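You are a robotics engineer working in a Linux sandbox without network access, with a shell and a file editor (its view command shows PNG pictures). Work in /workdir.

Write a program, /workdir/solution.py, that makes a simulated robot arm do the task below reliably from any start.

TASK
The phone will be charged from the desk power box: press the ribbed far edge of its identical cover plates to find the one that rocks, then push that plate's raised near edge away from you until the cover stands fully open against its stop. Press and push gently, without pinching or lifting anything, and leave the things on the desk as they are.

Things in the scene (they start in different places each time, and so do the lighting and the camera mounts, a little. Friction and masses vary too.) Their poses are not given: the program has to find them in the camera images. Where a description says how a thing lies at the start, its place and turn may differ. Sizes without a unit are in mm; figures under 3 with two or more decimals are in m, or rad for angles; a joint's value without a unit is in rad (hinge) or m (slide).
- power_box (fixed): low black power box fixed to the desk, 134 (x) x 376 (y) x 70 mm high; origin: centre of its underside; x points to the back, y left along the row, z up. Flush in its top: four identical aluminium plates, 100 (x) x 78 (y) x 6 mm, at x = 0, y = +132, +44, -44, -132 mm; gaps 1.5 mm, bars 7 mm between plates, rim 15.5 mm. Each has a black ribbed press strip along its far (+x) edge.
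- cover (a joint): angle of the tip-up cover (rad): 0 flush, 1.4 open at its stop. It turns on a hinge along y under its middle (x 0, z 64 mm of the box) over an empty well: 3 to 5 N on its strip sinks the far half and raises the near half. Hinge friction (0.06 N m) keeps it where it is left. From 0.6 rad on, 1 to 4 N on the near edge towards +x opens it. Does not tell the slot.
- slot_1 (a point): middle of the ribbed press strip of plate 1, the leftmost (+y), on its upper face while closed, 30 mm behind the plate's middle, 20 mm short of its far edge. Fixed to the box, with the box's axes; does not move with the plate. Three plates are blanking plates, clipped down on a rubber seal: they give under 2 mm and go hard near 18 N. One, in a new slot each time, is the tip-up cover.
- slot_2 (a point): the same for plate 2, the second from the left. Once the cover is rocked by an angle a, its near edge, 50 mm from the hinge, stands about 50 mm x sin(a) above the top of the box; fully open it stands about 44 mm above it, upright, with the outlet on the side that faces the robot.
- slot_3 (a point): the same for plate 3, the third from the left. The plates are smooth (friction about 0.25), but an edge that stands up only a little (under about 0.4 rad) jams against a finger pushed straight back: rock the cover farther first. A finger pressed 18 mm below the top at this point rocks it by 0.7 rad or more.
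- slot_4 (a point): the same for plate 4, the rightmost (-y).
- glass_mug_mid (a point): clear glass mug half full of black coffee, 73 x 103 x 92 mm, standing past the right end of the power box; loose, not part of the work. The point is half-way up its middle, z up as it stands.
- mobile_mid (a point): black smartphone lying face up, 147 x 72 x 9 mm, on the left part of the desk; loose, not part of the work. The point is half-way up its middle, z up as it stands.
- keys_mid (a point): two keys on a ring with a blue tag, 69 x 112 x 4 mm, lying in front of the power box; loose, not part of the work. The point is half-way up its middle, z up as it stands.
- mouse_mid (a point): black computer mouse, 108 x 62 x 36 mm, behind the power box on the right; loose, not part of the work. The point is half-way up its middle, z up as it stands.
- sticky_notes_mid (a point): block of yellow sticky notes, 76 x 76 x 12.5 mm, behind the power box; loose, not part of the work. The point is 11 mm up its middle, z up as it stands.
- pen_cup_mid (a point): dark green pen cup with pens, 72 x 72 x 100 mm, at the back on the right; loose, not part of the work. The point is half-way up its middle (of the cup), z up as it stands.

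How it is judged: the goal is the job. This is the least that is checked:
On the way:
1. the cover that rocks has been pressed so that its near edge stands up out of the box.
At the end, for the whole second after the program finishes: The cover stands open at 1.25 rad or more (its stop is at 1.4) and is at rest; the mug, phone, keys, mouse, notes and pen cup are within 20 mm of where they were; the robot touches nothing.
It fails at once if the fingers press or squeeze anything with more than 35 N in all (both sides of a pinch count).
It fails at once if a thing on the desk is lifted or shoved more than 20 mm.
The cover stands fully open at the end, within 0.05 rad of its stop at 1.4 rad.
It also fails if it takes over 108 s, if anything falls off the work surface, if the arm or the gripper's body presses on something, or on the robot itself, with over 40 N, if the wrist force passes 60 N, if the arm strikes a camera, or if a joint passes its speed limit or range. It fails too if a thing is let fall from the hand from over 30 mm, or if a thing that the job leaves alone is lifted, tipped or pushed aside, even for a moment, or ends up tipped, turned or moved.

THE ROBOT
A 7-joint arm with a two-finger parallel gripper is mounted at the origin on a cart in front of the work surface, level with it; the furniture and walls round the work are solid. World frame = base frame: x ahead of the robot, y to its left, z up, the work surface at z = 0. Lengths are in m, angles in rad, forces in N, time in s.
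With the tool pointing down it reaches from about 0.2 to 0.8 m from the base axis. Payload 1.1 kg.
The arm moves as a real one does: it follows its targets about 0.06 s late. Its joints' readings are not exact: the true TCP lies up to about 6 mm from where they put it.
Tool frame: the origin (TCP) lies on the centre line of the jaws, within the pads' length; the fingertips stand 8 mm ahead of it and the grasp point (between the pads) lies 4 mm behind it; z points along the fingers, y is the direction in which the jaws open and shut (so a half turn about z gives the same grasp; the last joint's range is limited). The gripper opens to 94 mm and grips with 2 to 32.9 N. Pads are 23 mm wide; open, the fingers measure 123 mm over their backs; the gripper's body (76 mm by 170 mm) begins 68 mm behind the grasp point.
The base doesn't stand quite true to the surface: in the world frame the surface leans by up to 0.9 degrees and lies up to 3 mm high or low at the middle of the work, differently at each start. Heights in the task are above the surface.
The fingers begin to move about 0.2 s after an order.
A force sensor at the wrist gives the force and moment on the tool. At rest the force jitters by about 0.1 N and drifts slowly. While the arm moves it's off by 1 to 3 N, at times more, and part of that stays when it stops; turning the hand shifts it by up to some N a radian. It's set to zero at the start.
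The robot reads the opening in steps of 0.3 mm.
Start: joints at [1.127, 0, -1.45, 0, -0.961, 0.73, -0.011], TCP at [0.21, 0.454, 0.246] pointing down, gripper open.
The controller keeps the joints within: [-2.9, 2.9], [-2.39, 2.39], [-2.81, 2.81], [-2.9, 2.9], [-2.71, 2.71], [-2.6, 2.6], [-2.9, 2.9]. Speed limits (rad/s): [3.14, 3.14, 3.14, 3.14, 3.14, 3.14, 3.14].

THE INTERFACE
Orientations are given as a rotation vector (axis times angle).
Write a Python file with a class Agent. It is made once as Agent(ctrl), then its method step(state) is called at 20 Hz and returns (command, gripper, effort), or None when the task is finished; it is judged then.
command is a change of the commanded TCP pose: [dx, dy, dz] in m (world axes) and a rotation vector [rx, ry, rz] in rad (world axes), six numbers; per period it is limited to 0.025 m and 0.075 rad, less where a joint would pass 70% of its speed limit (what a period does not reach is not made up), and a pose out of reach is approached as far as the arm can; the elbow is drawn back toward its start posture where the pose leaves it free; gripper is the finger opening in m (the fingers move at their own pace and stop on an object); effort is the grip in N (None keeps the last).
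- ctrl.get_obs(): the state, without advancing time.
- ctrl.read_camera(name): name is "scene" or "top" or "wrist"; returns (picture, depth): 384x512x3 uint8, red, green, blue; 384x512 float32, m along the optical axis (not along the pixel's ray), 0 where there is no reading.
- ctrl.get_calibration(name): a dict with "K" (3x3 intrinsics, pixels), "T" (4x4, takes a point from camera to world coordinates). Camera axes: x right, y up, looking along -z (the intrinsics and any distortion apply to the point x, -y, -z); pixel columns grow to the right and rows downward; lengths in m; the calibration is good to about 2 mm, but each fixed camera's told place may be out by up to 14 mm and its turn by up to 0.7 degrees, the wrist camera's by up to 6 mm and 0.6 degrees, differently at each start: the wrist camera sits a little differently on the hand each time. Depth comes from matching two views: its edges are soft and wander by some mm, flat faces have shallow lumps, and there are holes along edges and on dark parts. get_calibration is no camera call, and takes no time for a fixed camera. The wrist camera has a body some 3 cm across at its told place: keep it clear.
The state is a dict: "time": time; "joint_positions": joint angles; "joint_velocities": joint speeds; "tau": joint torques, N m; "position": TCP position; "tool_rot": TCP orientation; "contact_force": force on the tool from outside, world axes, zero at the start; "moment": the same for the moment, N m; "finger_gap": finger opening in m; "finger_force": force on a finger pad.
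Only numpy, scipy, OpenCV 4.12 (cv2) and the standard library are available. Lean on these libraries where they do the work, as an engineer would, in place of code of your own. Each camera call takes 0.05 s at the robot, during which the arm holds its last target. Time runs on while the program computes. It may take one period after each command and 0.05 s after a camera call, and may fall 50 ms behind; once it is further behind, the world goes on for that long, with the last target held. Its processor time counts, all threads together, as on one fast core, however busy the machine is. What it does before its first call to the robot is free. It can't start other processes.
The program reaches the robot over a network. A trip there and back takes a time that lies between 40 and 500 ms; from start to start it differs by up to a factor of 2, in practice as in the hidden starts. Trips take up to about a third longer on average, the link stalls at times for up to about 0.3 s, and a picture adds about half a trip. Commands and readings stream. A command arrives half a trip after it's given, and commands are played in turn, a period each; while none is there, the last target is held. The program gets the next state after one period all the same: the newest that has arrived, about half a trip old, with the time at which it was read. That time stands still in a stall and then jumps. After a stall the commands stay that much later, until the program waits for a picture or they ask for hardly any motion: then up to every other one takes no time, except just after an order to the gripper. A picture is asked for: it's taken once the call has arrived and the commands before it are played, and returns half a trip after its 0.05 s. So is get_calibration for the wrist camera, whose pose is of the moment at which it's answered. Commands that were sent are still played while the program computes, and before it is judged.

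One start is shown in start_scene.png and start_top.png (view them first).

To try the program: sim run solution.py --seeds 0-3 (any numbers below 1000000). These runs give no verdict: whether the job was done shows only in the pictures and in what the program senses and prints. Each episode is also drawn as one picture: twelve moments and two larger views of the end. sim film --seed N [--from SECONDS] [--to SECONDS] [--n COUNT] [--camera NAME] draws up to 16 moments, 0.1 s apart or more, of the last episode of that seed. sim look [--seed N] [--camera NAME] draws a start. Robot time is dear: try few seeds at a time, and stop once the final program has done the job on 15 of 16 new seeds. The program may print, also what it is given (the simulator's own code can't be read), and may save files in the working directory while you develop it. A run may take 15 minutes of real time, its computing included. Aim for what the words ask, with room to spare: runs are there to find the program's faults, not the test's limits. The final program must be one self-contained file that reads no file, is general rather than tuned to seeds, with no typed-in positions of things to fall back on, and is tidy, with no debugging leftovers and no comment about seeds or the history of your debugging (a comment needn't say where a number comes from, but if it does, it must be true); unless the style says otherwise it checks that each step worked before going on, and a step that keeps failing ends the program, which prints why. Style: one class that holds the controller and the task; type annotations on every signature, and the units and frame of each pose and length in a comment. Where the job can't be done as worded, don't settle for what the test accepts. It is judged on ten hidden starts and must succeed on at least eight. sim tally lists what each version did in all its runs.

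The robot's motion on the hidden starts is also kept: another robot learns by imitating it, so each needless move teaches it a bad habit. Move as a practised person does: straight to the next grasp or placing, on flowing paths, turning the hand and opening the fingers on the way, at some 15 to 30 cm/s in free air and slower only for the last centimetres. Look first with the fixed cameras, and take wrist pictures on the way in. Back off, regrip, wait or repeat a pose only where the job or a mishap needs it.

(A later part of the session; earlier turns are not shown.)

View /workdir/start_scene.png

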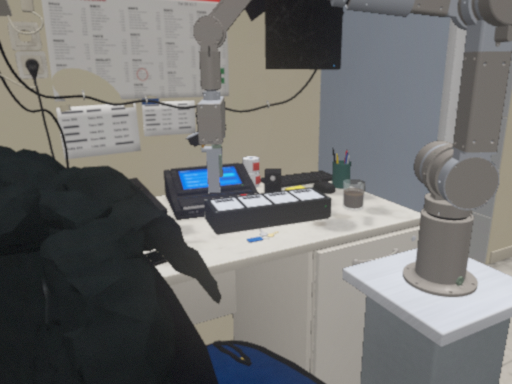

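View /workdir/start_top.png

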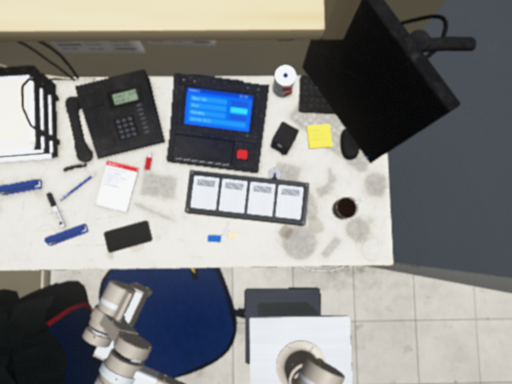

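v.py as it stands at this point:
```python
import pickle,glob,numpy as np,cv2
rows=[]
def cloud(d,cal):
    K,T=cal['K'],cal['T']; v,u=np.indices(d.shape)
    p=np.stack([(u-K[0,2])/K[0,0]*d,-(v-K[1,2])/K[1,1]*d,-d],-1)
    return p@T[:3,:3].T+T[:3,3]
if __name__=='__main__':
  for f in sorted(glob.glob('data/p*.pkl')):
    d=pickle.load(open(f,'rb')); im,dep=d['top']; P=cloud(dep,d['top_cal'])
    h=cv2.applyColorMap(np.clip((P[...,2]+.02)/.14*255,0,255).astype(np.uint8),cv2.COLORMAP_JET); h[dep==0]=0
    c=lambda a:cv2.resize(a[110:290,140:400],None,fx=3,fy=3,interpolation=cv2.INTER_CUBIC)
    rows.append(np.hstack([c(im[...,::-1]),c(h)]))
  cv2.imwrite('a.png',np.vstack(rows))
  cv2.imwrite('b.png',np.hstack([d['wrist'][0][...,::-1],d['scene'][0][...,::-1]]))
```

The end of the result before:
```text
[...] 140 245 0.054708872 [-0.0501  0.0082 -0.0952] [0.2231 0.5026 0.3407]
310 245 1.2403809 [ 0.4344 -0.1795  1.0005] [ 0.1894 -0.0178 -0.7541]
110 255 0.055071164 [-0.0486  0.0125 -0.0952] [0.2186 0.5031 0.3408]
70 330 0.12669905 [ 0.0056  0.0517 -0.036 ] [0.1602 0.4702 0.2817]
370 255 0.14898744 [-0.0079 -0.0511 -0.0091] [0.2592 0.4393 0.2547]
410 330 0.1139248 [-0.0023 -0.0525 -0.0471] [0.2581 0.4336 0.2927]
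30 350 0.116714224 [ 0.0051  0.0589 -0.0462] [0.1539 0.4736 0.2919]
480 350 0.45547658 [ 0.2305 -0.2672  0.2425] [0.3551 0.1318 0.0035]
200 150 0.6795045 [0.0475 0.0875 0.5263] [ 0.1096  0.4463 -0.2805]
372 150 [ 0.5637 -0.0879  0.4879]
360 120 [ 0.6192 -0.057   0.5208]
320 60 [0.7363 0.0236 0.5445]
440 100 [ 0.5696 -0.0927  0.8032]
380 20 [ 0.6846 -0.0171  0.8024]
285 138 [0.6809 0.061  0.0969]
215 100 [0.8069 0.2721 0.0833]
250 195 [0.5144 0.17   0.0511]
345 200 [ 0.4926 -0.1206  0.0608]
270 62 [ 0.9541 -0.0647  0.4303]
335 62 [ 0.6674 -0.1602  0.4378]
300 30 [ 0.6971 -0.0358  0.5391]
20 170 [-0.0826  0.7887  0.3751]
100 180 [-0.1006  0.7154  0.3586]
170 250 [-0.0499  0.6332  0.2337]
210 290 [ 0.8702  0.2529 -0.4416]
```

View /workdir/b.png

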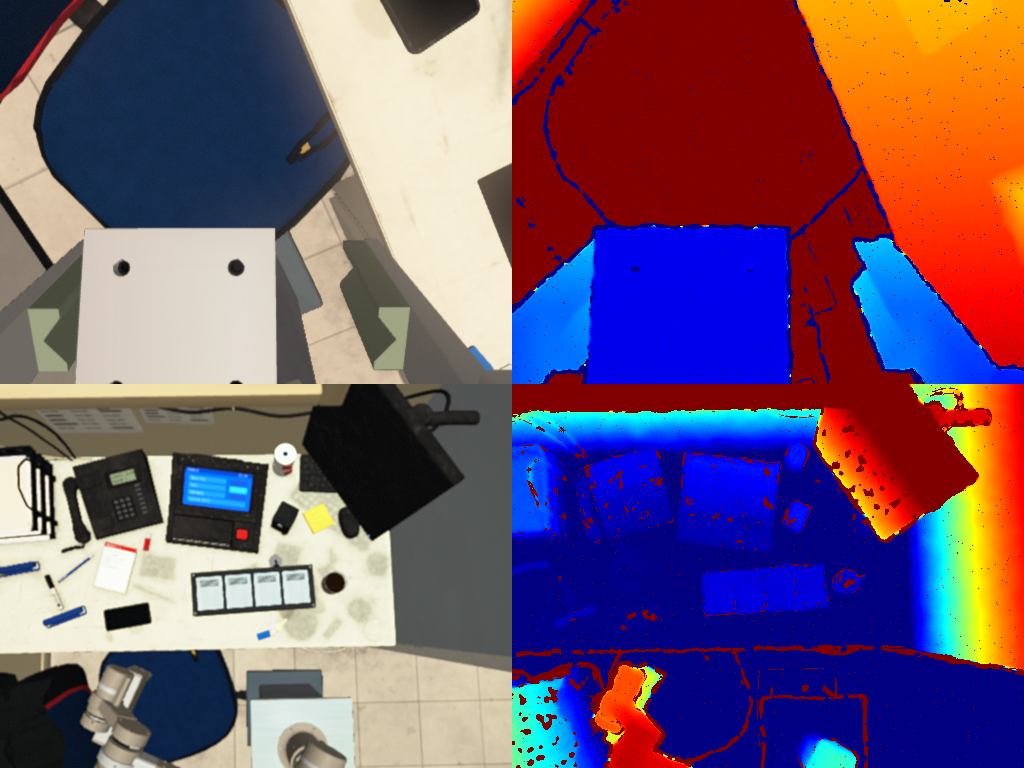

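```bash
cd /workdir; cat > v3.py <<'E'
from v import *
from scipy.spatial.transform import Rotation as R
np.set_printoptions(precision=4,suppress=True)
rows=[];ims=[]
for f in sorted(glob.glob('data/p*.pkl')):
    d=pickle.load(open(f,'rb'))
    im,dep=d['wrist']; P=cloud(dep,d['wrist_cal']); Rt=R.from_rotvec(d['obs']['tool_rot']).as_matrix()
    Q=(P-d['obs']['position'])@Rt
    m=(dep>0.03)&(dep<.2); q=Q[m]; c=im[m][:,::-1]
    def pl(a,b):
        o=np.full((420,560,3),255,np.uint8); 
        for g in range(-70,71,10): cv2.line(o,(280+g*4,0),(280+g*4,420),(230,200,200) if g else (0,0,255),1)
        for g in range(-80,21,10): cv2.line(o,(0,330+g*4),(560,330+g*4),(230,200,200) if g else (0,0,255),1)
        u=(a*4000+280).astype(int);v=(b*4000+330).astype(int);k=(u>=0)&(u<560)&(v>=0)&(v<420);o[v[k],u[k]]=c[k]//2;return o
    rows.append(np.hstack([pl(q[:,0],q[:,2]),pl(q[:,1],q[:,2]),cv2.resize(im[180:,:,::-1],(1054,420))[:,400:]]))
cv2.imwrite('b.png',np.vstack(rows))
E
python3 v3.py
```

View /workdir/b.png

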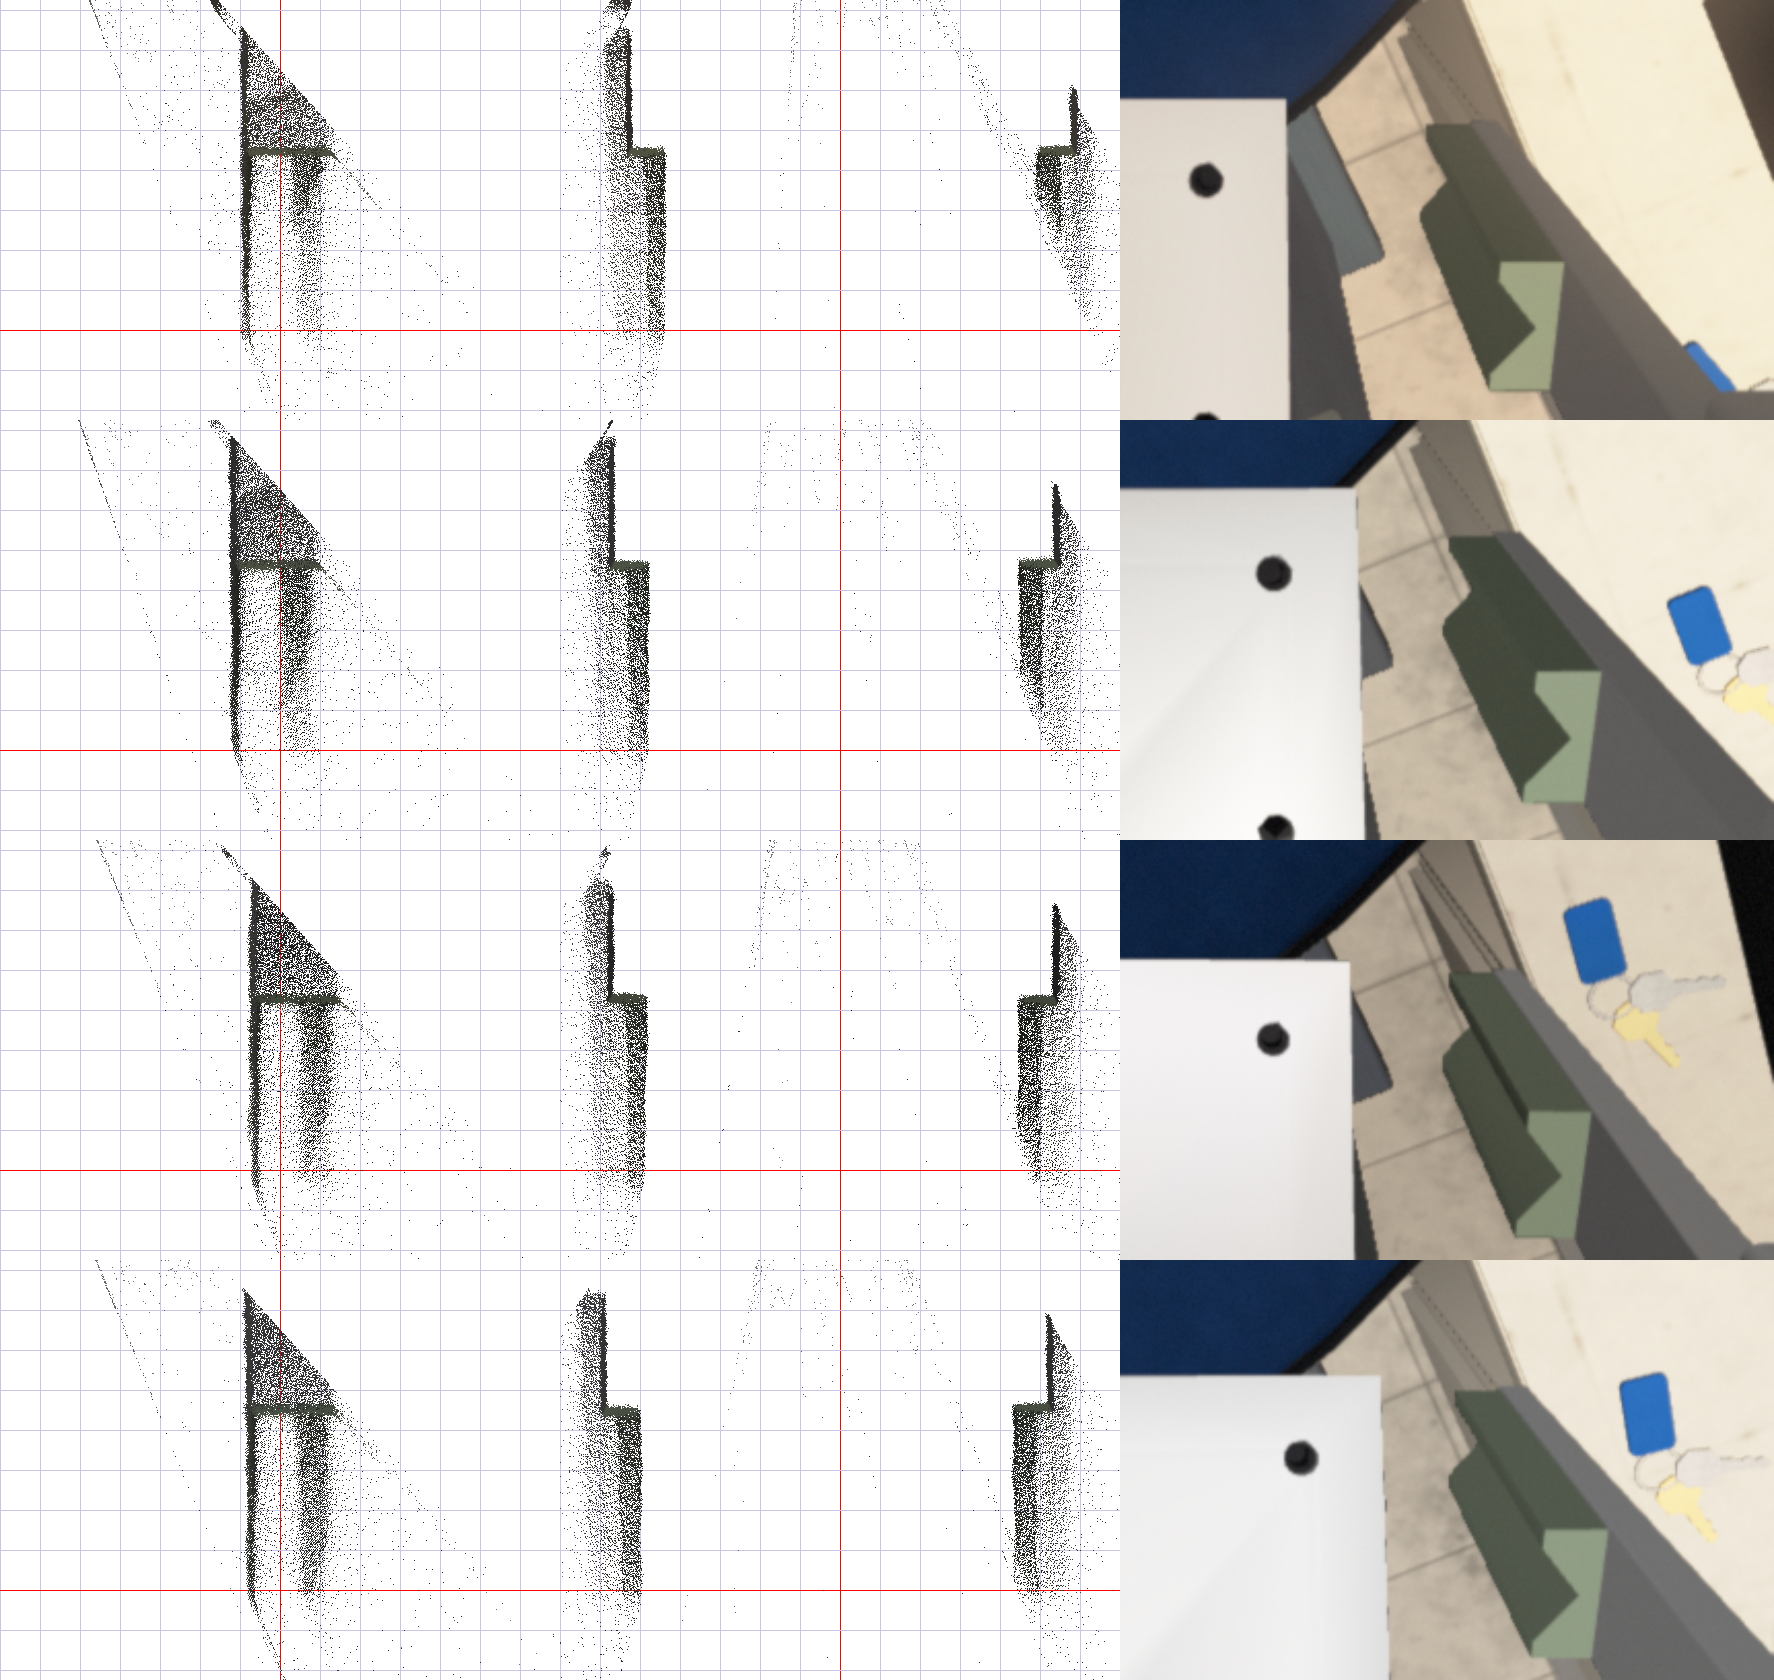

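```bash
cd /workdir; for s in $(seq 10 29); do sim look --seed $s --camera top; done | tail -2; ls pics | head -30
cat > v4.py <<'E'
from v import *
np.set_printoptions(precision=3,suppress=True)
for f in sorted(glob.glob('data/p*.pkl')):
    d=pickle.load(open(f,'rb'))
    for n in ('top','scene'):
        P=cloud(d[n][1],d[n+'_cal']); m=(d[n][1]>0)&(P[...,2]>.3)&(P[...,2]<.9)&(P[...,0]>.45)&(P[...,0]<.85)&(P[...,1]<.12)&(P[...,1]>-.25)&(d[n][0].max(-1)<60)
        m=cv2.erode(m.astype(np.uint8),np.ones((3,3)))>0
        q=P[m]; lo=q[q[:,2]<np.percentile(q[:,2],1)+.03]
        print(n,len(q),np.percentile(q,[.5,99.5],axis=0).ravel(), lo[np.argsort(lo[:,0])[[3,len(lo)//2,-3]]].ravel())
E
python3 v4.py
```

```text
picture: /workdir/pics/look_19.png
picture: /workdir/pics/look_20.png
look_1.png
look_10.png
look_11.png
look_12.png
look_13.png
look_14.png
look_15.png
look_16.png
look_17.png
look_18.png
look_19.png
look_2.png
look_20.png
look_3.png
look_4.png
look_5.png
look_6.png
look_7.png
look_8.png
look_9.png
top 10599 [ 0.563 -0.225  0.467  0.774  0.042  0.825] [ 0.561 -0.092  0.48   0.653 -0.036  0.472  0.776  0.042  0.456]
scene 3223 [ 0.58  -0.116  0.448  0.797  0.024  0.63 ] [ 0.576 -0.115  0.451  0.661 -0.054  0.468  0.8    0.019  0.457]
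top 9166 [ 0.554 -0.234  0.479  0.762  0.015  0.837] [ 0.561 -0.118  0.48   0.664 -0.049  0.497  0.767  0.013  0.482]
scene 3012 [ 0.555 -0.107  0.463  0.773  0.039  0.657] [ 0.559 -0.102  0.464  0.64  -0.04   0.493  0.774  0.036  0.476]
top 9157 [ 0.569 -0.237  0.486  0.782  0.023  0.84 ] [ 0.57  -0.112  0.515  0.665 -0.051  0.52   0.786  0.025  0.491]
scene 3044 [ 0.557 -0.118  0.441  0.776  0.023  0.626] [ 0.561 -0.113  0.459  0.646 -0.055  0.463  0.777  0.02   0.47 ]
top 10120 [ 0.571 -0.238  0.478  0.778  0.019  0.837] [ 0.571 -0.115  0.496  0.706 -0.026  0.487  0.783  0.019  0.465]
scene 3001 [ 0.552 -0.133  0.453  0.765  0.012  0.633] [ 0.553 -0.119  0.468  0.653 -0.056  0.474  0.764  0.011  0.458]
```

```bash
cd /workdir; python3 -c "
import cv2,numpy as np
a=[cv2.imread(f'pics/look_{i}.png') for i in range(1,21)];print(a[0].shape)
a=[x[100:290,130:420] for x in a]
cv2.imwrite('a.png',np.vstack([np.hstack(a[i*5:i*5+5]) for i in range(4)]))"
```

View /workdir/a.png

```text
(384, 512, 3)
```

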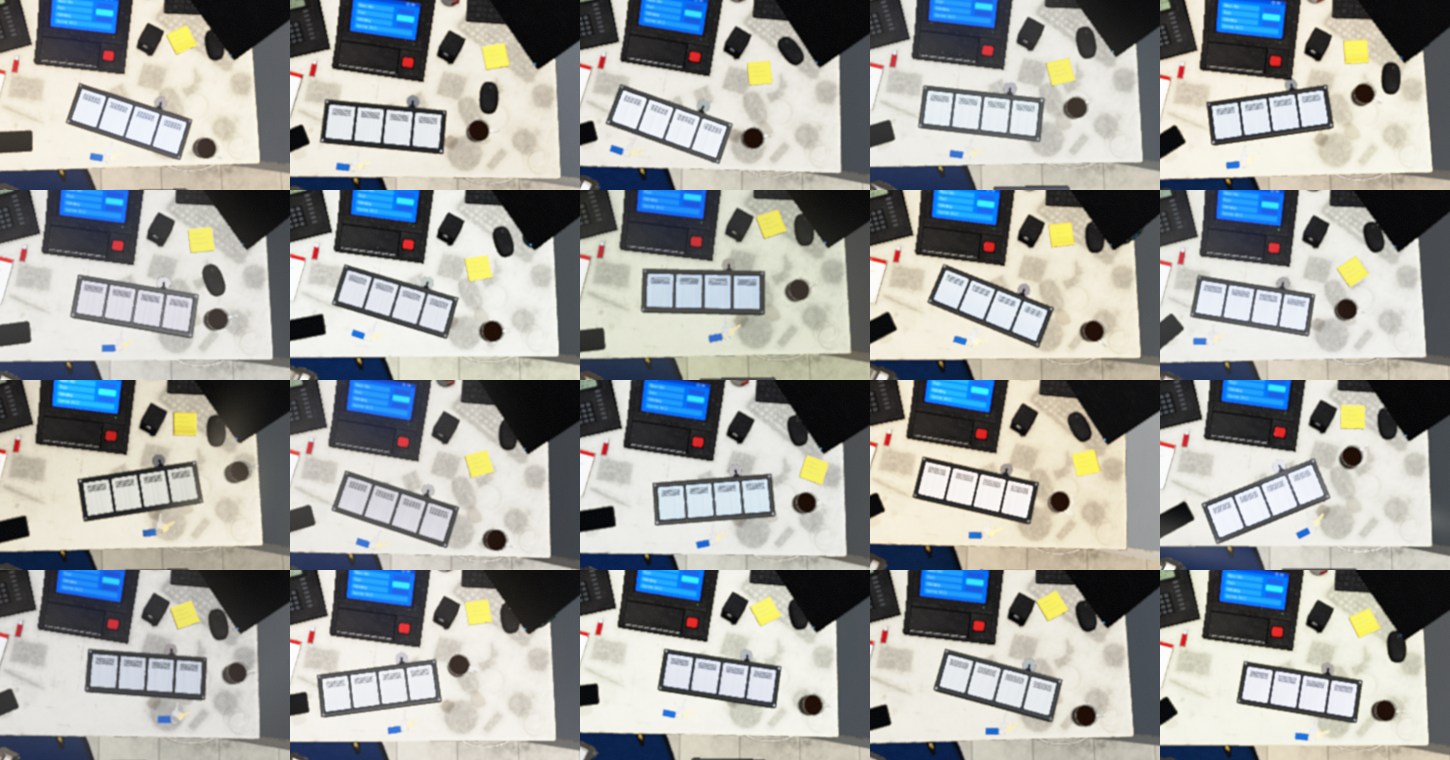

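```bash
cd /workdir; cat > e1.py <<'E'
import numpy as np, cv2, pickle
from scipy.spatial.transform import Rotation as R
def cloud(d,K,T):
    v,u=np.indices(d.shape)
    p=np.stack([(u-K[0,2])/K[0,0]*d,-(v-K[1,2])/K[1,1]*d,-d],-1)
    return p@T[:3,:3].T+T[:3,3]
def shade(x,y):
    yy=np.abs(np.abs(np.abs(y)-.088)-.044)
    pl=(np.abs(x)<.05)&(yy<.039)
    return (pl*1.0-.4*(pl&(np.abs(x-.03)<.01)&(yy<.03))).astype(np.float32)
def find(im,K,T,z=.07,res=.003):
    xs=np.arange(.25,.85,res);ys=np.arange(-.4,.7,res)
    X,Y=np.meshgrid(xs,ys); P=np.stack([X,Y,X*0+z],-1); c=(P-T[:3,3])@T[:3,:3]
    u=K[0,2]+K[0,0]*c[...,0]/-c[...,2]; v=K[1,2]+K[1,1]*c[...,1]/c[...,2]
    o=cv2.remap(cv2.cvtColor(im,cv2.COLOR_RGB2GRAY).astype(np.float32),u.astype(np.float32),v.astype(np.float32),cv2.INTER_LINEAR)
    g=np.arange(-66,67)*res; gx,gy=np.meshgrid(g,g); best=[]
    for a in np.radians(np.arange(-45,46,3)):
        x=gx*np.cos(a)+gy*np.sin(a);y=-gx*np.sin(a)+gy*np.cos(a)
        m=((abs(x)<.065)&(abs(y)<.186)).astype(np.float32)
        r=np.nan_to_num(cv2.matchTemplate(o,shade(x,y),cv2.TM_CCOEFF_NORMED,mask=m),posinf=0,neginf=0)
        _,s,_,l=cv2.minMaxLoc(r); best.append((s,xs[l[0]+66],ys[l[1]+66],a))
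    return max(best)
class Agent:
    def __init__(s,c): s.c=c; s.g=s.run()
    def step(s,st):
        s.st=st; s.log.append((st,s.p.copy())) if hasattr(s,'log') else 0
        return next(s.g,None)
    def move(s,p,r,T):
        p0,r0=s.p.copy(),s.r; dr=(r*r0.inv()).as_rotvec(); n=int(T*20)
        for i in range(1,n+1):
            t=i/n;k=t**3*(10-15*t+6*t*t); q=p0+(p-p0)*k; rr=R.from_rotvec(dr*k)*r0
            c=np.r_[q-s.p,(rr*s.r.inv()).as_rotvec()]; s.p,s.r=q,rr
            yield c,s.grip,5.
    def run(s):
        c=s.c;d={'obs0':s.st,'wcal0':c.get_calibration('wrist')}; s.p=s.st['position'].copy();s.r=R.from_rotvec(s.st['tool_rot']);s.log=[];s.grip=.094
        d['top']=c.read_camera('top');d['top_cal']=cal=c.get_calibration('top')
        sc,x,y,a=find(d['top'][0],cal['K'],cal['T']);print(sc,x,y,a);d['box']=(x,y,a)
        B=R.from_rotvec([0,0,a]);o=np.array([x,y,.07]);r=B*R.from_rotvec([0,np.pi,0])
        yield from s.move(o+B.apply([-.04,.11,.14]),r,2.0)
        d['wrist']=c.read_camera('wrist');d['obs']=c.get_obs();d['wrist_cal']=c.get_calibration('wrist');d['obs2']=c.get_obs()
        print(s.p,d['obs']['position'],d['obs2']['position'],d['obs2']['joint_positions'])
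        s.grip=.002
        yield from s.move(o+B.apply([.06,.132,.035]),r,1.5)
        for i in range(12): yield np.zeros(6),s.grip,5.
        # stiffness test on the rim
        yield from s.move(o+B.apply([.0,.132,.035]),r,.8)
        for i in range(12): yield np.zeros(6),s.grip,5.
        f0=s.st['contact_force'][2]
        while s.st['contact_force'][2]-f0<6 and s.p[2]>.045:
            dz=-.0003; s.p=s.p+[0,0,dz]; yield np.array([0,0,dz,0,0,0]),s.grip,5.
        for i in range(16): yield np.zeros(6),s.grip,5.
        yield from s.move(s.p+[0,0,.02],r,.8)
        for i in range(12): yield np.zeros(6),s.grip,5.
        d['log']=s.log
        pickle.dump(d,open(f'/workdir/data/e{int(cal["T"][0,3]*1e6)}.pkl','wb'))
E
python3 -c "
from e1 import *
import glob,time
cv2.setNumThreads(1)
for f in sorted(glob.glob('data/p*.pkl')):
    d=pickle.load(open(f,'rb'));t=time.time();print(find(d['top'][0],d['top_cal']['K'],d['top_cal']['T']),time.time()-t)
" && sim run e1.py --seeds 0-1
```

```text
(0.9166635274887085, np.float64(0.4810000000000002), np.float64(0.16400000000000048), np.float64(0.05235987755982989)) 0.23893284797668457
(0.9049497842788696, np.float64(0.5020000000000002), np.float64(0.0770000000000004), np.float64(-0.15707963267948966)) 0.2390744686126709
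(0.9129241108894348, np.float64(0.4870000000000002), np.float64(0.20600000000000052), np.float64(-0.05235987755982989)) 0.2349097728729248
(0.9204498529434204, np.float64(0.4480000000000002), np.float64(0.06500000000000039), np.float64(-0.3141592653589793)) 0.23806977272033691
seed 0: ran (17.65 s, 0.26 s of it while the program computed)
  peaks (forces smoothed over 0.04 s; joint_speed as a share of its limit): {'wrist_N': 20.19, 'joint_speed': 0.23}
  printed:
    0.9204152822494507 0.4480000000000002 0.06500000000000039 -0.3141592653589793
    [0.44394961 0.1819769  0.21      ] [0.44431675 0.18192649 0.21085992] [0.44434414 0.18192339 0.21092568] [ 3.78730775e-01 -4.91239429e-02 -1.57058706e+00 -1.33459110e-03
     -9.61706817e-01  6.56871191e-01  6.93788472e-01]
seed 1: ran (17.12 s, 0.28 s of it while the program computed)
  peaks (forces smoothed over 0.04 s; joint_speed as a share of its limit): {'wrist_N': 19.29, 'joint_speed': 0.18}
  printed:
    0.91668301820755 0.4810000000000002 0.16400000000000048 0.05235987755982989
    [0.43529786 0.27175581 0.21      ] [0.43531632 0.27224551 0.21087773] [0.43567058 0.27185991 0.21080954] [ 5.48561804e-01  4.46742662e-02 -1.48255028e+00 -1.22069775e-03
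     -9.26683445e-01  6.86147810e-01  4.96680954e-01]
seed 0 drawn, picture: /workdir/pics/film_6_0.png
seed 1 drawn, picture: /workdir/pics/film_6_1.png
2 run
```

```bash
cd /workdir; cat > v5.py <<'E'
from v import *
np.set_printoptions(precision=4,suppress=True,linewidth=200)
ims=[]
for f in sorted(glob.glob('data/e*.pkl')):
    d=pickle.load(open(f,'rb')); ims.append(np.hstack([d['wrist'][0][...,::-1],cv2.applyColorMap(np.clip((cloud(d['wrist'][1],d['wrist_cal'])[...,2]-.05)/.04*255,0,255).astype(np.uint8),cv2.COLORMAP_JET)]))
    L=d['log']
    for i,(s,p) in enumerate(L):
        if i%5==0 and i<110 or i>len(L)-75 and i<len(L)-12: print(i,round(s['time'],3),p*1000,(s['position']-p)*1000,s['contact_force'].round(2),round(s['finger_gap'],4))
cv2.imwrite('a.png',np.vstack(ims))
E
python3 v5.py
```

View /workdir/a.png

View /workdir/pics/film_6_0.png

```text
0 1.517 [209.5255 453.5035 245.6876] [-0.0403  0.0116 -0.0268] [-0.02 -0.02  0.  ] 0.0939
5 1.717 [215.7296 446.3174 244.7431] [-6.2692  7.2195  0.9162] [0.12 0.06 0.03] 0.0939
10 2.025 [240.3493 417.8011 240.9951] [-30.8779  35.7303   4.6633] [-0.01  0.08 -0.03] 0.0939
15 2.267 [283.917  367.338  234.3626] [-73.6085  85.7742  11.4757] [-0.92  0.27 -0.09] 0.0939
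20 2.458 [337.6919 305.0521 226.1762] [-115.1324  136.7114   20.494 ] [-0.07  0.48 -0.55] 0.0939
25 2.75 [388.8119 245.8412 218.3939] [-126.7656  149.1587   21.8222] [ 3.29  0.89 -1.62] 0.0939
30 3.025 [425.4454 203.4098 212.817 ] [-107.3073  126.8812   19.1194] [ 4.51 -4.61  2.52] 0.0939
35 3.208 [441.9426 184.3015 210.3055] [-84.4546  99.1335  16.0215] [ 5.52 -5.8  -0.18] 0.0939
40 5.0 [443.9855 181.9734 209.963 ] [ 0.3318 -0.0606  0.9496] [ 6.66 -8.71 -0.28] 0.0939
45 5.258 [449.8519 181.3989 203.9184] [-5.5171  0.5226  6.9946] [ 6.7  -8.78 -0.32] 0.0939
50 5.433 [470.6076 179.3665 182.5321] [-26.2872   2.5506  28.3799] [ 6.7  -8.67 -0.41] 0.0939
55 5.708 [501.2518 176.3659 150.9569] [-56.7266   5.66    59.0471] [ 6.99 -9.47  0.05] 0.0939
60 5.942 [529.2351 173.6257 122.1234] [-76.9614   9.5969  79.5554] [ 7.56 -8.87  0.57] 0.0619
65 6.283 [543.8955 172.1902 107.0177] [-59.0388   6.6787  61.4736] [ 5.5  -9.2   0.36] 0.0032
70 6.458 [545.8536 171.9984 105.    ] [-39.0903   4.492   40.1127] [ 6.75 -9.19 -0.61] 0.0019
75 6.775 [545.8536 171.9984 105.    ] [-8.2805  1.1495  7.6983] [ 6.65 -9.24 -0.49] 0.0019
80 7.0 [545.8536 171.9984 105.    ] [-0.1849  0.267   0.836 ] [ 6.82 -8.83 -0.14] 0.0019
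85 7.283 [539.9467 173.9177 105.    ] [ 6.2812 -1.6306  0.8401] [ 6.87 -8.84 -0.1 ] 0.0019
90 7.492 [510.7042 183.4192 105.    ] [ 35.5979 -11.0963   0.8431] [ 6.81 -8.96 -0.15] 0.0019
95 7.75 [489.7062 190.2418 105.    ] [ 56.7358 -17.8785   0.8471] [ 6.74 -8.84 -0.19] 0.0019
100 7.975 [488.7902 190.5395 105.    ] [ 48.8534 -17.3469   0.4087] [ 6.73 -9.63 -0.25] 0.0019
105 8.283 [488.7902 190.5395 105.    ] [ 9.0821 -3.7903  1.3789] [ 7.04 -8.7  -0.26] 0.0019
182 12.125 [488.7902 190.5395  83.1   ] [0.2141 0.3415 4.8067] [ 7.33 -9.13 -0.12] 0.0019
183 12.175 [488.7902 190.5395  82.8   ] [0.1919 0.3067 4.7881] [ 7.16 -9.07 -0.33] 0.0019
184 12.217 [488.7902 190.5395  82.5   ] [0.2266 0.3283 4.8719] [ 7.02 -8.99 -0.1 ] 0.0019
185 12.267 [488.7902 190.5395  82.2   ] [0.2111 0.329  4.8573] [ 6.79 -8.85 -0.19] 0.0019
186 12.317 [488.7902 190.5395  81.9   ] [0.2223 0.3244 4.8625] [ 6.99 -8.68 -0.21] 0.0019
187 12.375 [488.7902 190.5395  81.6   ] [0.1958 0.3113 4.8142] [ 6.75 -8.65 -0.12] 0.0019
188 12.425 [488.7902 190.5395  81.3   ] [0.2002 0.2965 4.8052] [ 6.71 -8.61 -0.13] 0.0019
189 12.483 [488.7902 190.5395  81.    ] [0.2067 0.2963 4.7457] [ 6.92 -8.64  0.15] 0.0019
190 12.533 [488.7902 190.5395  80.7   ] [0.2203 0.3289 4.7777] [ 7.03 -8.4   0.14] 0.0019
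191 12.583 [488.7902 190.5395  80.4   ] [0.2088 0.3165 4.7664] [ 7.14 -8.65 -0.03] 0.0019
192 12.625 [488.7902 190.5395  80.1   ] [0.1979 0.3075 4.8003] [ 7.02 -8.75  0.03] 0.0019
193 12.675 [488.7902 190.5395  79.8   ] [0.1899 0.3135 4.7967] [ 6.97 -8.89 -0.12] 0.0019
194 12.725 [488.7902 190.5395  79.5   ] [0.2179 0.3332 4.8188] [ 7.03 -8.78  0.11] 0.0019
195 12.758 [488.7902 190.5395  79.2   ] [0.1879 0.2974 4.898 ] [ 6.97 -8.74  0.19] 0.0019
196 12.808 [488.7902 190.5395  78.9   ] [0.2043 0.3171 4.9128] [ 7.22 -8.43 -0.  ] 0.0019
197 12.858 [488.7902 190.5395  78.6   ] [0.2064 0.315  4.8965] [ 7.07 -8.84 -0.06] 0.0019
198 12.9 [488.7902 190.5395  78.3   ] [0.2113 0.3146 4.9583] [ 7.1  -8.79  0.01] 0.0019
199 12.95 [488.7902 190.5395  78.    ] [0.2034 0.3284 4.9509] [ 7.06 -9.14  0.19] 0.0019
200 13.0 [488.7902 190.5395  77.7   ] [0.2065 0.3164 4.9497] [ 7.25 -9.2   0.1 ] 0.0019
201 13.075 [488.7902 190.5395  77.4   ] [0.1941 0.3006 4.7948] [ 7.46 -8.91  0.08] 0.0019
202 13.125 [488.7902 190.5395  77.1   ] [0.2136 0.3137 4.8125] [ 7.09 -8.97  0.36] 0.0019
203 13.175 [488.7902 190.5395  76.8   ] [0.2182 0.3105 4.8037] [ 7.1  -8.89  0.24] 0.0019
204 13.233 [488.7902 190.5395  76.5   ] [0.2139 0.3201 4.7657] [ 7.13 -8.97 -0.  ] 0.0019
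205 13.283 [488.7902 190.5395  76.2   ] [0.2123 0.3018 4.8609] [ 6.42 -9.45  2.26] 0.0019
206 13.333 [488.7902 190.5395  75.9   ] [0.2125 0.3459 5.1078] [ 6.14 -9.42  2.62] 0.0019
207 13.358 [488.7902 190.5395  75.6   ] [0.2143 0.3211 5.3633] [ 6.13 -9.41  2.81] 0.0019
208 13.408 [488.7902 190.5395  75.3   ] [0.2287 0.3292 5.5976] [ 5.52 -9.66  3.54] 0.0019
209 13.458 [488.7902 190.5395  75.    ] [0.2377 0.3298 5.7887] [ 4.75 -9.65  4.62] 0.0019
210 13.483 [488.7902 190.5395  74.7   ] [0.2258 0.3368 5.9687] [ 4.65 -9.47  5.46] 0.0019
211 13.517 [488.7902 190.5395  74.4   ] [0.2147 0.343  6.0863] [ 4.78 -9.29  7.02] 0.0019
212 13.567 [488.7902 190.5395  74.4   ] [0.2296 0.3353 5.9442] [ 4.11 -9.71  8.09] 0.0019
213 13.617 [488.7902 190.5395  74.4   ] [0.2258 0.3485 5.8808] [ 4.13 -9.79  8.73] 0.0019
214 13.725 [488.7902 190.5395  74.4   ] [0.2422 0.3462 5.6872] [  3.32 -10.16  10.45] 0.0019
215 13.775 [488.7902 190.5395  74.4   ] [0.2561 0.3677 5.569 ] [  3.35 -10.23  11.54] 0.0019
216 13.8 [488.7902 190.5395  74.4   ] [0.2323 0.3503 5.4953] [  3.18 -10.37  11.98] 0.0019
217 13.85 [488.7902 190.5395  74.4   ] [0.2412 0.3366 5.4122] [  3.04 -10.23  12.73] 0.0019
218 13.9 [488.7902 190.5395  74.4   ] [0.2544 0.3515 5.3214] [  2.75 -10.28  13.61] 0.0019
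219 13.958 [488.7902 190.5395  74.4   ] [0.2303 0.3397 5.1971] [  2.25 -10.31  14.73] 0.0019
220 14.008 [488.7902 190.5395  74.4   ] [0.2784 0.3441 5.1168] [  1.86 -10.44  15.56] 0.0019
221 14.058 [488.7902 190.5395  74.4   ] [0.2553 0.3704 4.992 ] [  1.71 -10.3   16.38] 0.0019
222 14.125 [488.7902 190.5395  74.4   ] [0.2597 0.3549 4.8774] [  1.44 -10.49  17.33] 0.0019
223 14.175 [488.7902 190.5395  74.4   ] [0.268  0.3649 4.7737] [  0.85 -10.6   18.28] 0.0019
224 14.217 [488.7902 190.5395  74.4   ] [0.2693 0.3766 4.6809] [  0.83 -10.86  19.05] 0.0019
225 14.267 [488.7902 190.5395  74.4   ] [0.2916 0.3937 4.6701] [  0.52 -10.91  19.31] 0.0019
226 14.317 [488.7902 190.5395  74.4   ] [0.2761 0.3592 4.6267] [  0.6  -10.74  19.33] 0.0019
227 14.383 [488.7902 190.5395  74.4   ] [0.284  0.3747 4.6359] [  0.62 -10.83  19.16] 0.0019
228 14.433 [488.7902 190.5395  74.4444] [0.2698 0.3439 4.5885] [  0.7  -10.96  19.1 ] 0.0019
229 14.483 [488.7902 190.5395  74.721 ] [0.2756 0.3653 4.3199] [  0.64 -10.79  19.25] 0.0019
230 14.533 [488.7902 190.5395  75.3754] [0.2782 0.3752 3.6626] [  0.79 -10.8   19.35] 0.0019
231 14.583 [488.7902 190.5395  76.4703] [0.2846 0.349  2.575 ] [  0.71 -10.7   19.17] 0.0019
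232 14.633 [488.7902 190.5395  78.0001] [0.2698 0.3593 1.0279] [  0.63 -10.93  19.24] 0.0019
233 14.642 [488.7902 190.5395  79.9042] [ 0.2849  0.3869 -0.8589] [  0.62 -10.9   19.18] 0.0019
234 14.692 [488.7902 190.5395  82.0805] [ 0.2944  0.3549 -3.025 ] [  0.63 -10.8   19.27] 0.0019
235 14.742 [488.7902 190.5395  84.4   ] [ 0.2752  0.3814 -5.3628] [  0.67 -10.82  19.14] 0.0019
236 14.817 [488.7902 190.5395  86.7195] [ 0.2527  0.3602 -7.7063] [  0.63 -10.83  19.24] 0.0019
237 14.867 [488.7902 190.5395  88.8958] [ 0.2845  0.3692 -9.8504] [  0.6  -10.72  19.22] 0.0019
238 14.917 [488.7902 190.5395  90.7999] [  0.2808   0.3578 -11.7592] [  0.73 -10.88  19.23] 0.0019
239 14.967 [488.7902 190.5395  92.3297] [  0.2913   0.3561 -13.2713] [  0.63 -10.85  19.32] 0.0019
240 15.017 [488.7902 190.5395  93.4246] [  0.2757   0.3613 -14.3853] [  0.53 -10.85  19.25] 0.0019
241 15.067 [488.7902 190.5395  94.079 ] [  0.2749   0.3668 -15.0395] [  0.62 -10.76  19.21] 0.0019
242 15.133 [488.7902 190.5395  94.3556] [  0.2904   0.373  -15.3072] [  0.69 -10.77  19.32] 0.0019
243 15.183 [488.7902 190.5395  94.4   ] [  0.2942   0.3847 -15.3387] [  0.59 -10.75  19.27] 0.0019
0 1.267 [209.5054 453.4942 245.6651] [-0.0279  0.0194  0.0018] [-0.06 -0.05  0.18] 0.0939
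5 1.517 [215.4811 448.6844 244.7212] [-6.025   4.8397  0.9624] [-0.13  0.06  0.01] 0.0939
10 1.767 [239.1943 429.5979 240.9756] [-29.7351  23.9264   4.7012] [0.04 0.03 0.05] 0.0939
15 2.017 [281.1578 395.8218 234.3472] [-67.6619  55.9213  11.1451] [-0.58  0.64 -0.21] 0.0939
20 2.242 [332.9526 354.1326 226.166 ] [-98.9138  80.9259  16.3333] [ 1.06  0.99 -0.73] 0.0939
25 2.517 [382.1904 314.5015 218.3886] [-103.773    84.7123   17.4539] [-2.07  0.04  1.98] 0.0939
30 2.75 [417.475  286.1013 212.8152] [-92.1087  73.3343  16.469 ] [-3.06 -1.35  1.91] 0.0939
35 3.017 [433.3648 273.3117 210.3053] [-57.1476  41.19    10.1524] [-4.04 -1.36 -0.54] 0.0939
40 4.408 [435.3326 271.7654 209.963 ] [0.3493 0.0883 0.8543] [-6.05 -0.25 -0.23] 0.0939
45 4.675 [441.0152 273.3314 203.9184] [-5.3412 -1.4717  6.9003] [-6.07 -0.31 -0.43] 0.0939
50 4.933 [461.1207 278.8722 182.5321] [-25.347   -6.9472  28.3283] [-6.27 -0.35 -0.25] 0.0939
55 5.175 [490.8049 287.0527 150.9569] [-50.5372 -12.8835  53.7212] [-6.38 -0.7   0.58] 0.067
60 5.417 [517.9115 294.5229 122.1234] [-58.3369 -15.4923  62.6269] [-4.83 -0.54 -1.56] 0.0177
65 5.675 [532.1126 298.4365 107.0177] [-47.8057 -12.7597  52.2308] [-5.51 -0.08 -0.23] 0.0022
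70 5.908 [534.0094 298.9593 105.    ] [-22.9357  -6.1824  24.1399] [-6.6   0.69 -0.71] 0.0019
75 6.15 [534.0094 298.9593 105.    ] [-4.6707 -1.2566  4.7303] [-5.61 -0.05 -0.33] 0.0019
80 6.425 [534.0094 298.9593 105.    ] [0.3815 0.286  0.9406] [-6.08 -0.17  0.11] 0.0019
85 6.658 [527.807  298.6342 105.    ] [6.6808 0.6597 0.9258] [-6.2  -0.33 -0.08] 0.0019
90 6.925 [497.1017 297.025  105.    ] [37.4898  2.345   0.9299] [-6.1  -0.17 -0.03] 0.0019
95 7.158 [475.0535 295.8695 105.    ] [60.3001  3.8761  0.9216] [-5.77  0.34  0.04] 0.0019
100 7.4 [474.0917 295.8191 105.    ] [35.5725 -1.3258  0.3101] [-6.09 -1.15  0.02] 0.0019
105 7.658 [474.0917 295.8191 105.    ] [ 6.0661 -1.8309  1.288 ] [-6.76 -1.34  0.32] 0.0019
186 11.717 [474.0917 295.8191  81.9   ] [0.2615 0.3364 4.1955] [-5.71 -0.94 -0.04] 0.0019
187 11.775 [474.0917 295.8191  81.6   ] [0.2513 0.2969 4.1165] [-5.72 -0.46 -0.25] 0.0019
188 11.825 [474.0917 295.8191  81.3   ] [0.2666 0.2933 4.1293] [-5.8  -0.58 -0.1 ] 0.0019
189 11.867 [474.0917 295.8191  81.    ] [0.2606 0.2865 4.1735] [-6.01 -0.72  0.04] 0.0019
190 11.917 [474.0917 295.8191  80.7   ] [0.2543 0.3163 4.194 ] [-5.84 -0.56 -0.04] 0.0019
191 11.958 [474.0917 295.8191  80.4   ] [0.2469 0.3062 4.2291] [-5.6  -0.8   0.11] 0.0019
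192 12.008 [474.0917 295.8191  80.1   ] [0.2541 0.3122 4.2312] [-5.44 -1.03 -0.08] 0.0019
193 12.058 [474.0917 295.8191  79.8   ] [0.274  0.3143 4.2495] [-5.68 -0.68  0.09] 0.0019
194 12.117 [474.0917 295.8191  79.5   ] [0.2807 0.3013 4.1893] [-5.66 -0.62 -0.07] 0.0019
195 12.167 [474.0917 295.8191  79.2   ] [0.257  0.3172 4.182 ] [-5.74 -0.58 -0.17] 0.0019
196 12.225 [474.0917 295.8191  78.9   ] [0.2754 0.3075 4.1543] [-5.85 -0.46  0.35] 0.0019
197 12.275 [474.0917 295.8191  78.6   ] [0.277  0.2976 4.1385] [-5.81 -0.49 -0.01] 0.0019
198 12.317 [474.0917 295.8191  78.3   ] [0.266  0.3176 4.1825] [-5.81 -0.7   0.09] 0.0019
199 12.342 [474.0917 295.8191  78.    ] [0.2629 0.2886 4.347 ] [-5.64 -0.81  0.08] 0.0019
200 12.392 [474.0917 295.8191  77.7   ] [0.2383 0.2756 4.3046] [-5.67 -0.79  0.09] 0.0019
201 12.45 [474.0917 295.8191  77.4   ] [0.2622 0.2905 4.2748] [-5.88 -0.62  0.46] 0.0019
202 12.5 [474.0917 295.8191  77.1   ] [0.2456 0.2967 4.2746] [-6.1  -0.43  0.65] 0.0019
203 12.55 [474.0917 295.8191  76.8   ] [0.2438 0.2943 4.2568] [-5.78 -0.45  0.66] 0.0019
204 12.625 [474.0917 295.8191  76.5   ] [0.2541 0.3007 4.1386] [-5.94 -0.3   0.49] 0.0019
205 12.675 [474.0917 295.8191  76.2   ] [0.2164 0.2982 4.104 ] [-5.94 -0.12  0.87] 0.0019
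206 12.725 [474.0917 295.8191  75.9   ] [0.2494 0.3028 4.1449] [-6.18 -0.5   0.58] 0.0019
207 12.775 [474.0917 295.8191  75.6   ] [0.2432 0.3063 4.1234] [-6.2  -0.37  0.57] 0.0019
208 12.825 [474.0917 295.8191  75.3   ] [0.2714 0.3154 4.1439] [-6.12 -0.25  0.43] 0.0019
209 12.875 [474.0917 295.8191  75.    ] [0.2811 0.3028 4.1552] [-5.87 -0.27  0.22] 0.0019
210 12.925 [474.0917 295.8191  74.7   ] [0.2706 0.3061 4.1444] [-5.67 -0.37  0.44] 0.0019
211 12.975 [474.0917 295.8191  74.4   ] [0.296  0.3117 4.2474] [-6.23 -0.68  2.64] 0.0019
212 13.025 [474.0917 295.8191  74.1   ] [0.2512 0.3211 4.5072] [-6.63 -0.74  3.32] 0.0019
213 13.075 [474.0917 295.8191  73.8   ] [0.2731 0.3111 4.7999] [-6.89 -0.78  4.31] 0.0019
214 13.125 [474.0917 295.8191  73.5   ] [0.2747 0.336  5.0821] [-7.17 -1.09  5.86] 0.0019
215 13.167 [474.0917 295.8191  73.2   ] [0.294  0.3282 5.3552] [-8.11 -1.54  7.4 ] 0.0019
216 13.217 [474.0917 295.8191  73.2   ] [0.3172 0.3531 5.3435] [-8.04 -1.87  8.32] 0.0019
217 13.267 [474.0917 295.8191  73.2   ] [0.3031 0.3342 5.3259] [-8.2  -1.62  9.06] 0.0019
218 13.3 [474.0917 295.8191  73.2   ] [0.2827 0.339  5.2918] [-8.95 -2.05 10.27] 0.0019
219 13.35 [474.0917 295.8191  73.2   ] [0.2957 0.3403 5.2822] [-8.94 -2.15 11.02] 0.0019
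220 13.417 [474.0917 295.8191  73.2   ] [0.2886 0.3353 5.2503] [-9.2  -2.33 12.31] 0.0019
221 13.467 [474.0917 295.8191  73.2   ] [0.313  0.3421 5.2343] [-9.78 -2.72 13.7 ] 0.0019
222 13.525 [474.0917 295.8191  73.2   ] [0.3287 0.3422 5.2494] [-9.94 -2.72 14.59] 0.0019
223 13.575 [474.0917 295.8191  73.2   ] [0.3064 0.362  5.2103] [-10.27  -2.88  15.82] 0.0019
224 13.625 [474.0917 295.8191  73.2   ] [0.3329 0.3528 5.2263] [-10.61  -3.2   17.  ] 0.0019
225 13.675 [474.0917 295.8191  73.2   ] [0.3151 0.362  5.1981] [-10.91  -3.35  17.96] 0.0019
226 13.725 [474.0917 295.8191  73.2   ] [0.2941 0.3454 5.1704] [-10.99  -3.27  18.58] 0.0019
227 13.767 [474.0917 295.8191  73.2   ] [0.3185 0.3428 5.1847] [-10.94  -3.27  18.56] 0.0019
228 13.817 [474.0917 295.8191  73.2   ] [0.3258 0.3504 5.1834] [-10.96  -3.26  18.54] 0.0019
229 13.858 [474.0917 295.8191  73.2   ] [0.3058 0.3565 5.1919] [-10.95  -3.2   18.52] 0.0019
230 13.858 [474.0917 295.8191  73.2   ] [0.3058 0.3565 5.1919] [-10.95  -3.2   18.52] 0.0019
231 13.892 [474.0917 295.8191  73.2   ] [0.3156 0.3325 5.1901] [-10.91  -3.31  18.46] 0.0019
232 13.942 [474.0917 295.8191  73.2444] [0.3263 0.3537 5.1495] [-10.94  -3.32  18.5 ] 0.0019
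233 14.075 [474.0917 295.8191  73.521 ] [0.3016 0.3626 4.8765] [-10.94  -3.18  18.63] 0.0019
234 14.108 [474.0917 295.8191  74.1754] [0.3252 0.3703 4.2235] [-10.98  -3.35  18.64] 0.0019
235 14.158 [474.0917 295.8191  75.2703] [0.301  0.3506 3.0941] [-10.96  -3.25  18.64] 0.0019
236 14.208 [474.0917 295.8191  76.8001] [0.3192 0.3569 1.5938] [-11.    -3.28  18.6 ] 0.0019
237 14.275 [474.0917 295.8191  78.7042] [ 0.3253  0.3435 -0.319 ] [-10.98  -3.22  18.52] 0.0019
238 14.325 [474.0917 295.8191  80.8805] [ 0.3183  0.3373 -2.4886] [-10.94  -3.25  18.61] 0.0019
239 14.383 [474.0917 295.8191  83.2   ] [ 0.3302  0.364  -4.7904] [-11.04  -3.35  18.56] 0.0019
240 14.433 [474.0917 295.8191  85.5195] [ 0.3152  0.3381 -7.1346] [-10.97  -3.31  18.46] 0.0019
241 14.467 [474.0917 295.8191  87.6958] [ 0.3169  0.3346 -9.3006] [-11.04  -3.26  18.5 ] 0.0019
242 14.517 [474.0917 295.8191  89.5999] [  0.3106   0.3469 -11.217 ] [-11.03  -3.27  18.57] 0.0019
243 14.567 [474.0917 295.8191  91.1297] [  0.3188   0.3651 -12.7192] [-11.13  -3.37  18.61] 0.0019
244 14.625 [474.0917 295.8191  92.2246] [  0.3217   0.3333 -13.8349] [-10.98  -3.3   18.48] 0.0019
245 14.675 [474.0917 295.8191  92.879 ] [  0.3168   0.3599 -14.4869] [-10.93  -3.29  18.43] 0.0019
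246 14.708 [474.0917 295.8191  93.1556] [  0.3187   0.3229 -14.7768] [-10.96  -3.3   18.54] 0.0019
247 14.758 [474.0917 295.8191  93.2   ] [  0.3146   0.3666 -14.8001] [-9.84 -2.49 17.64] 0.0019
```

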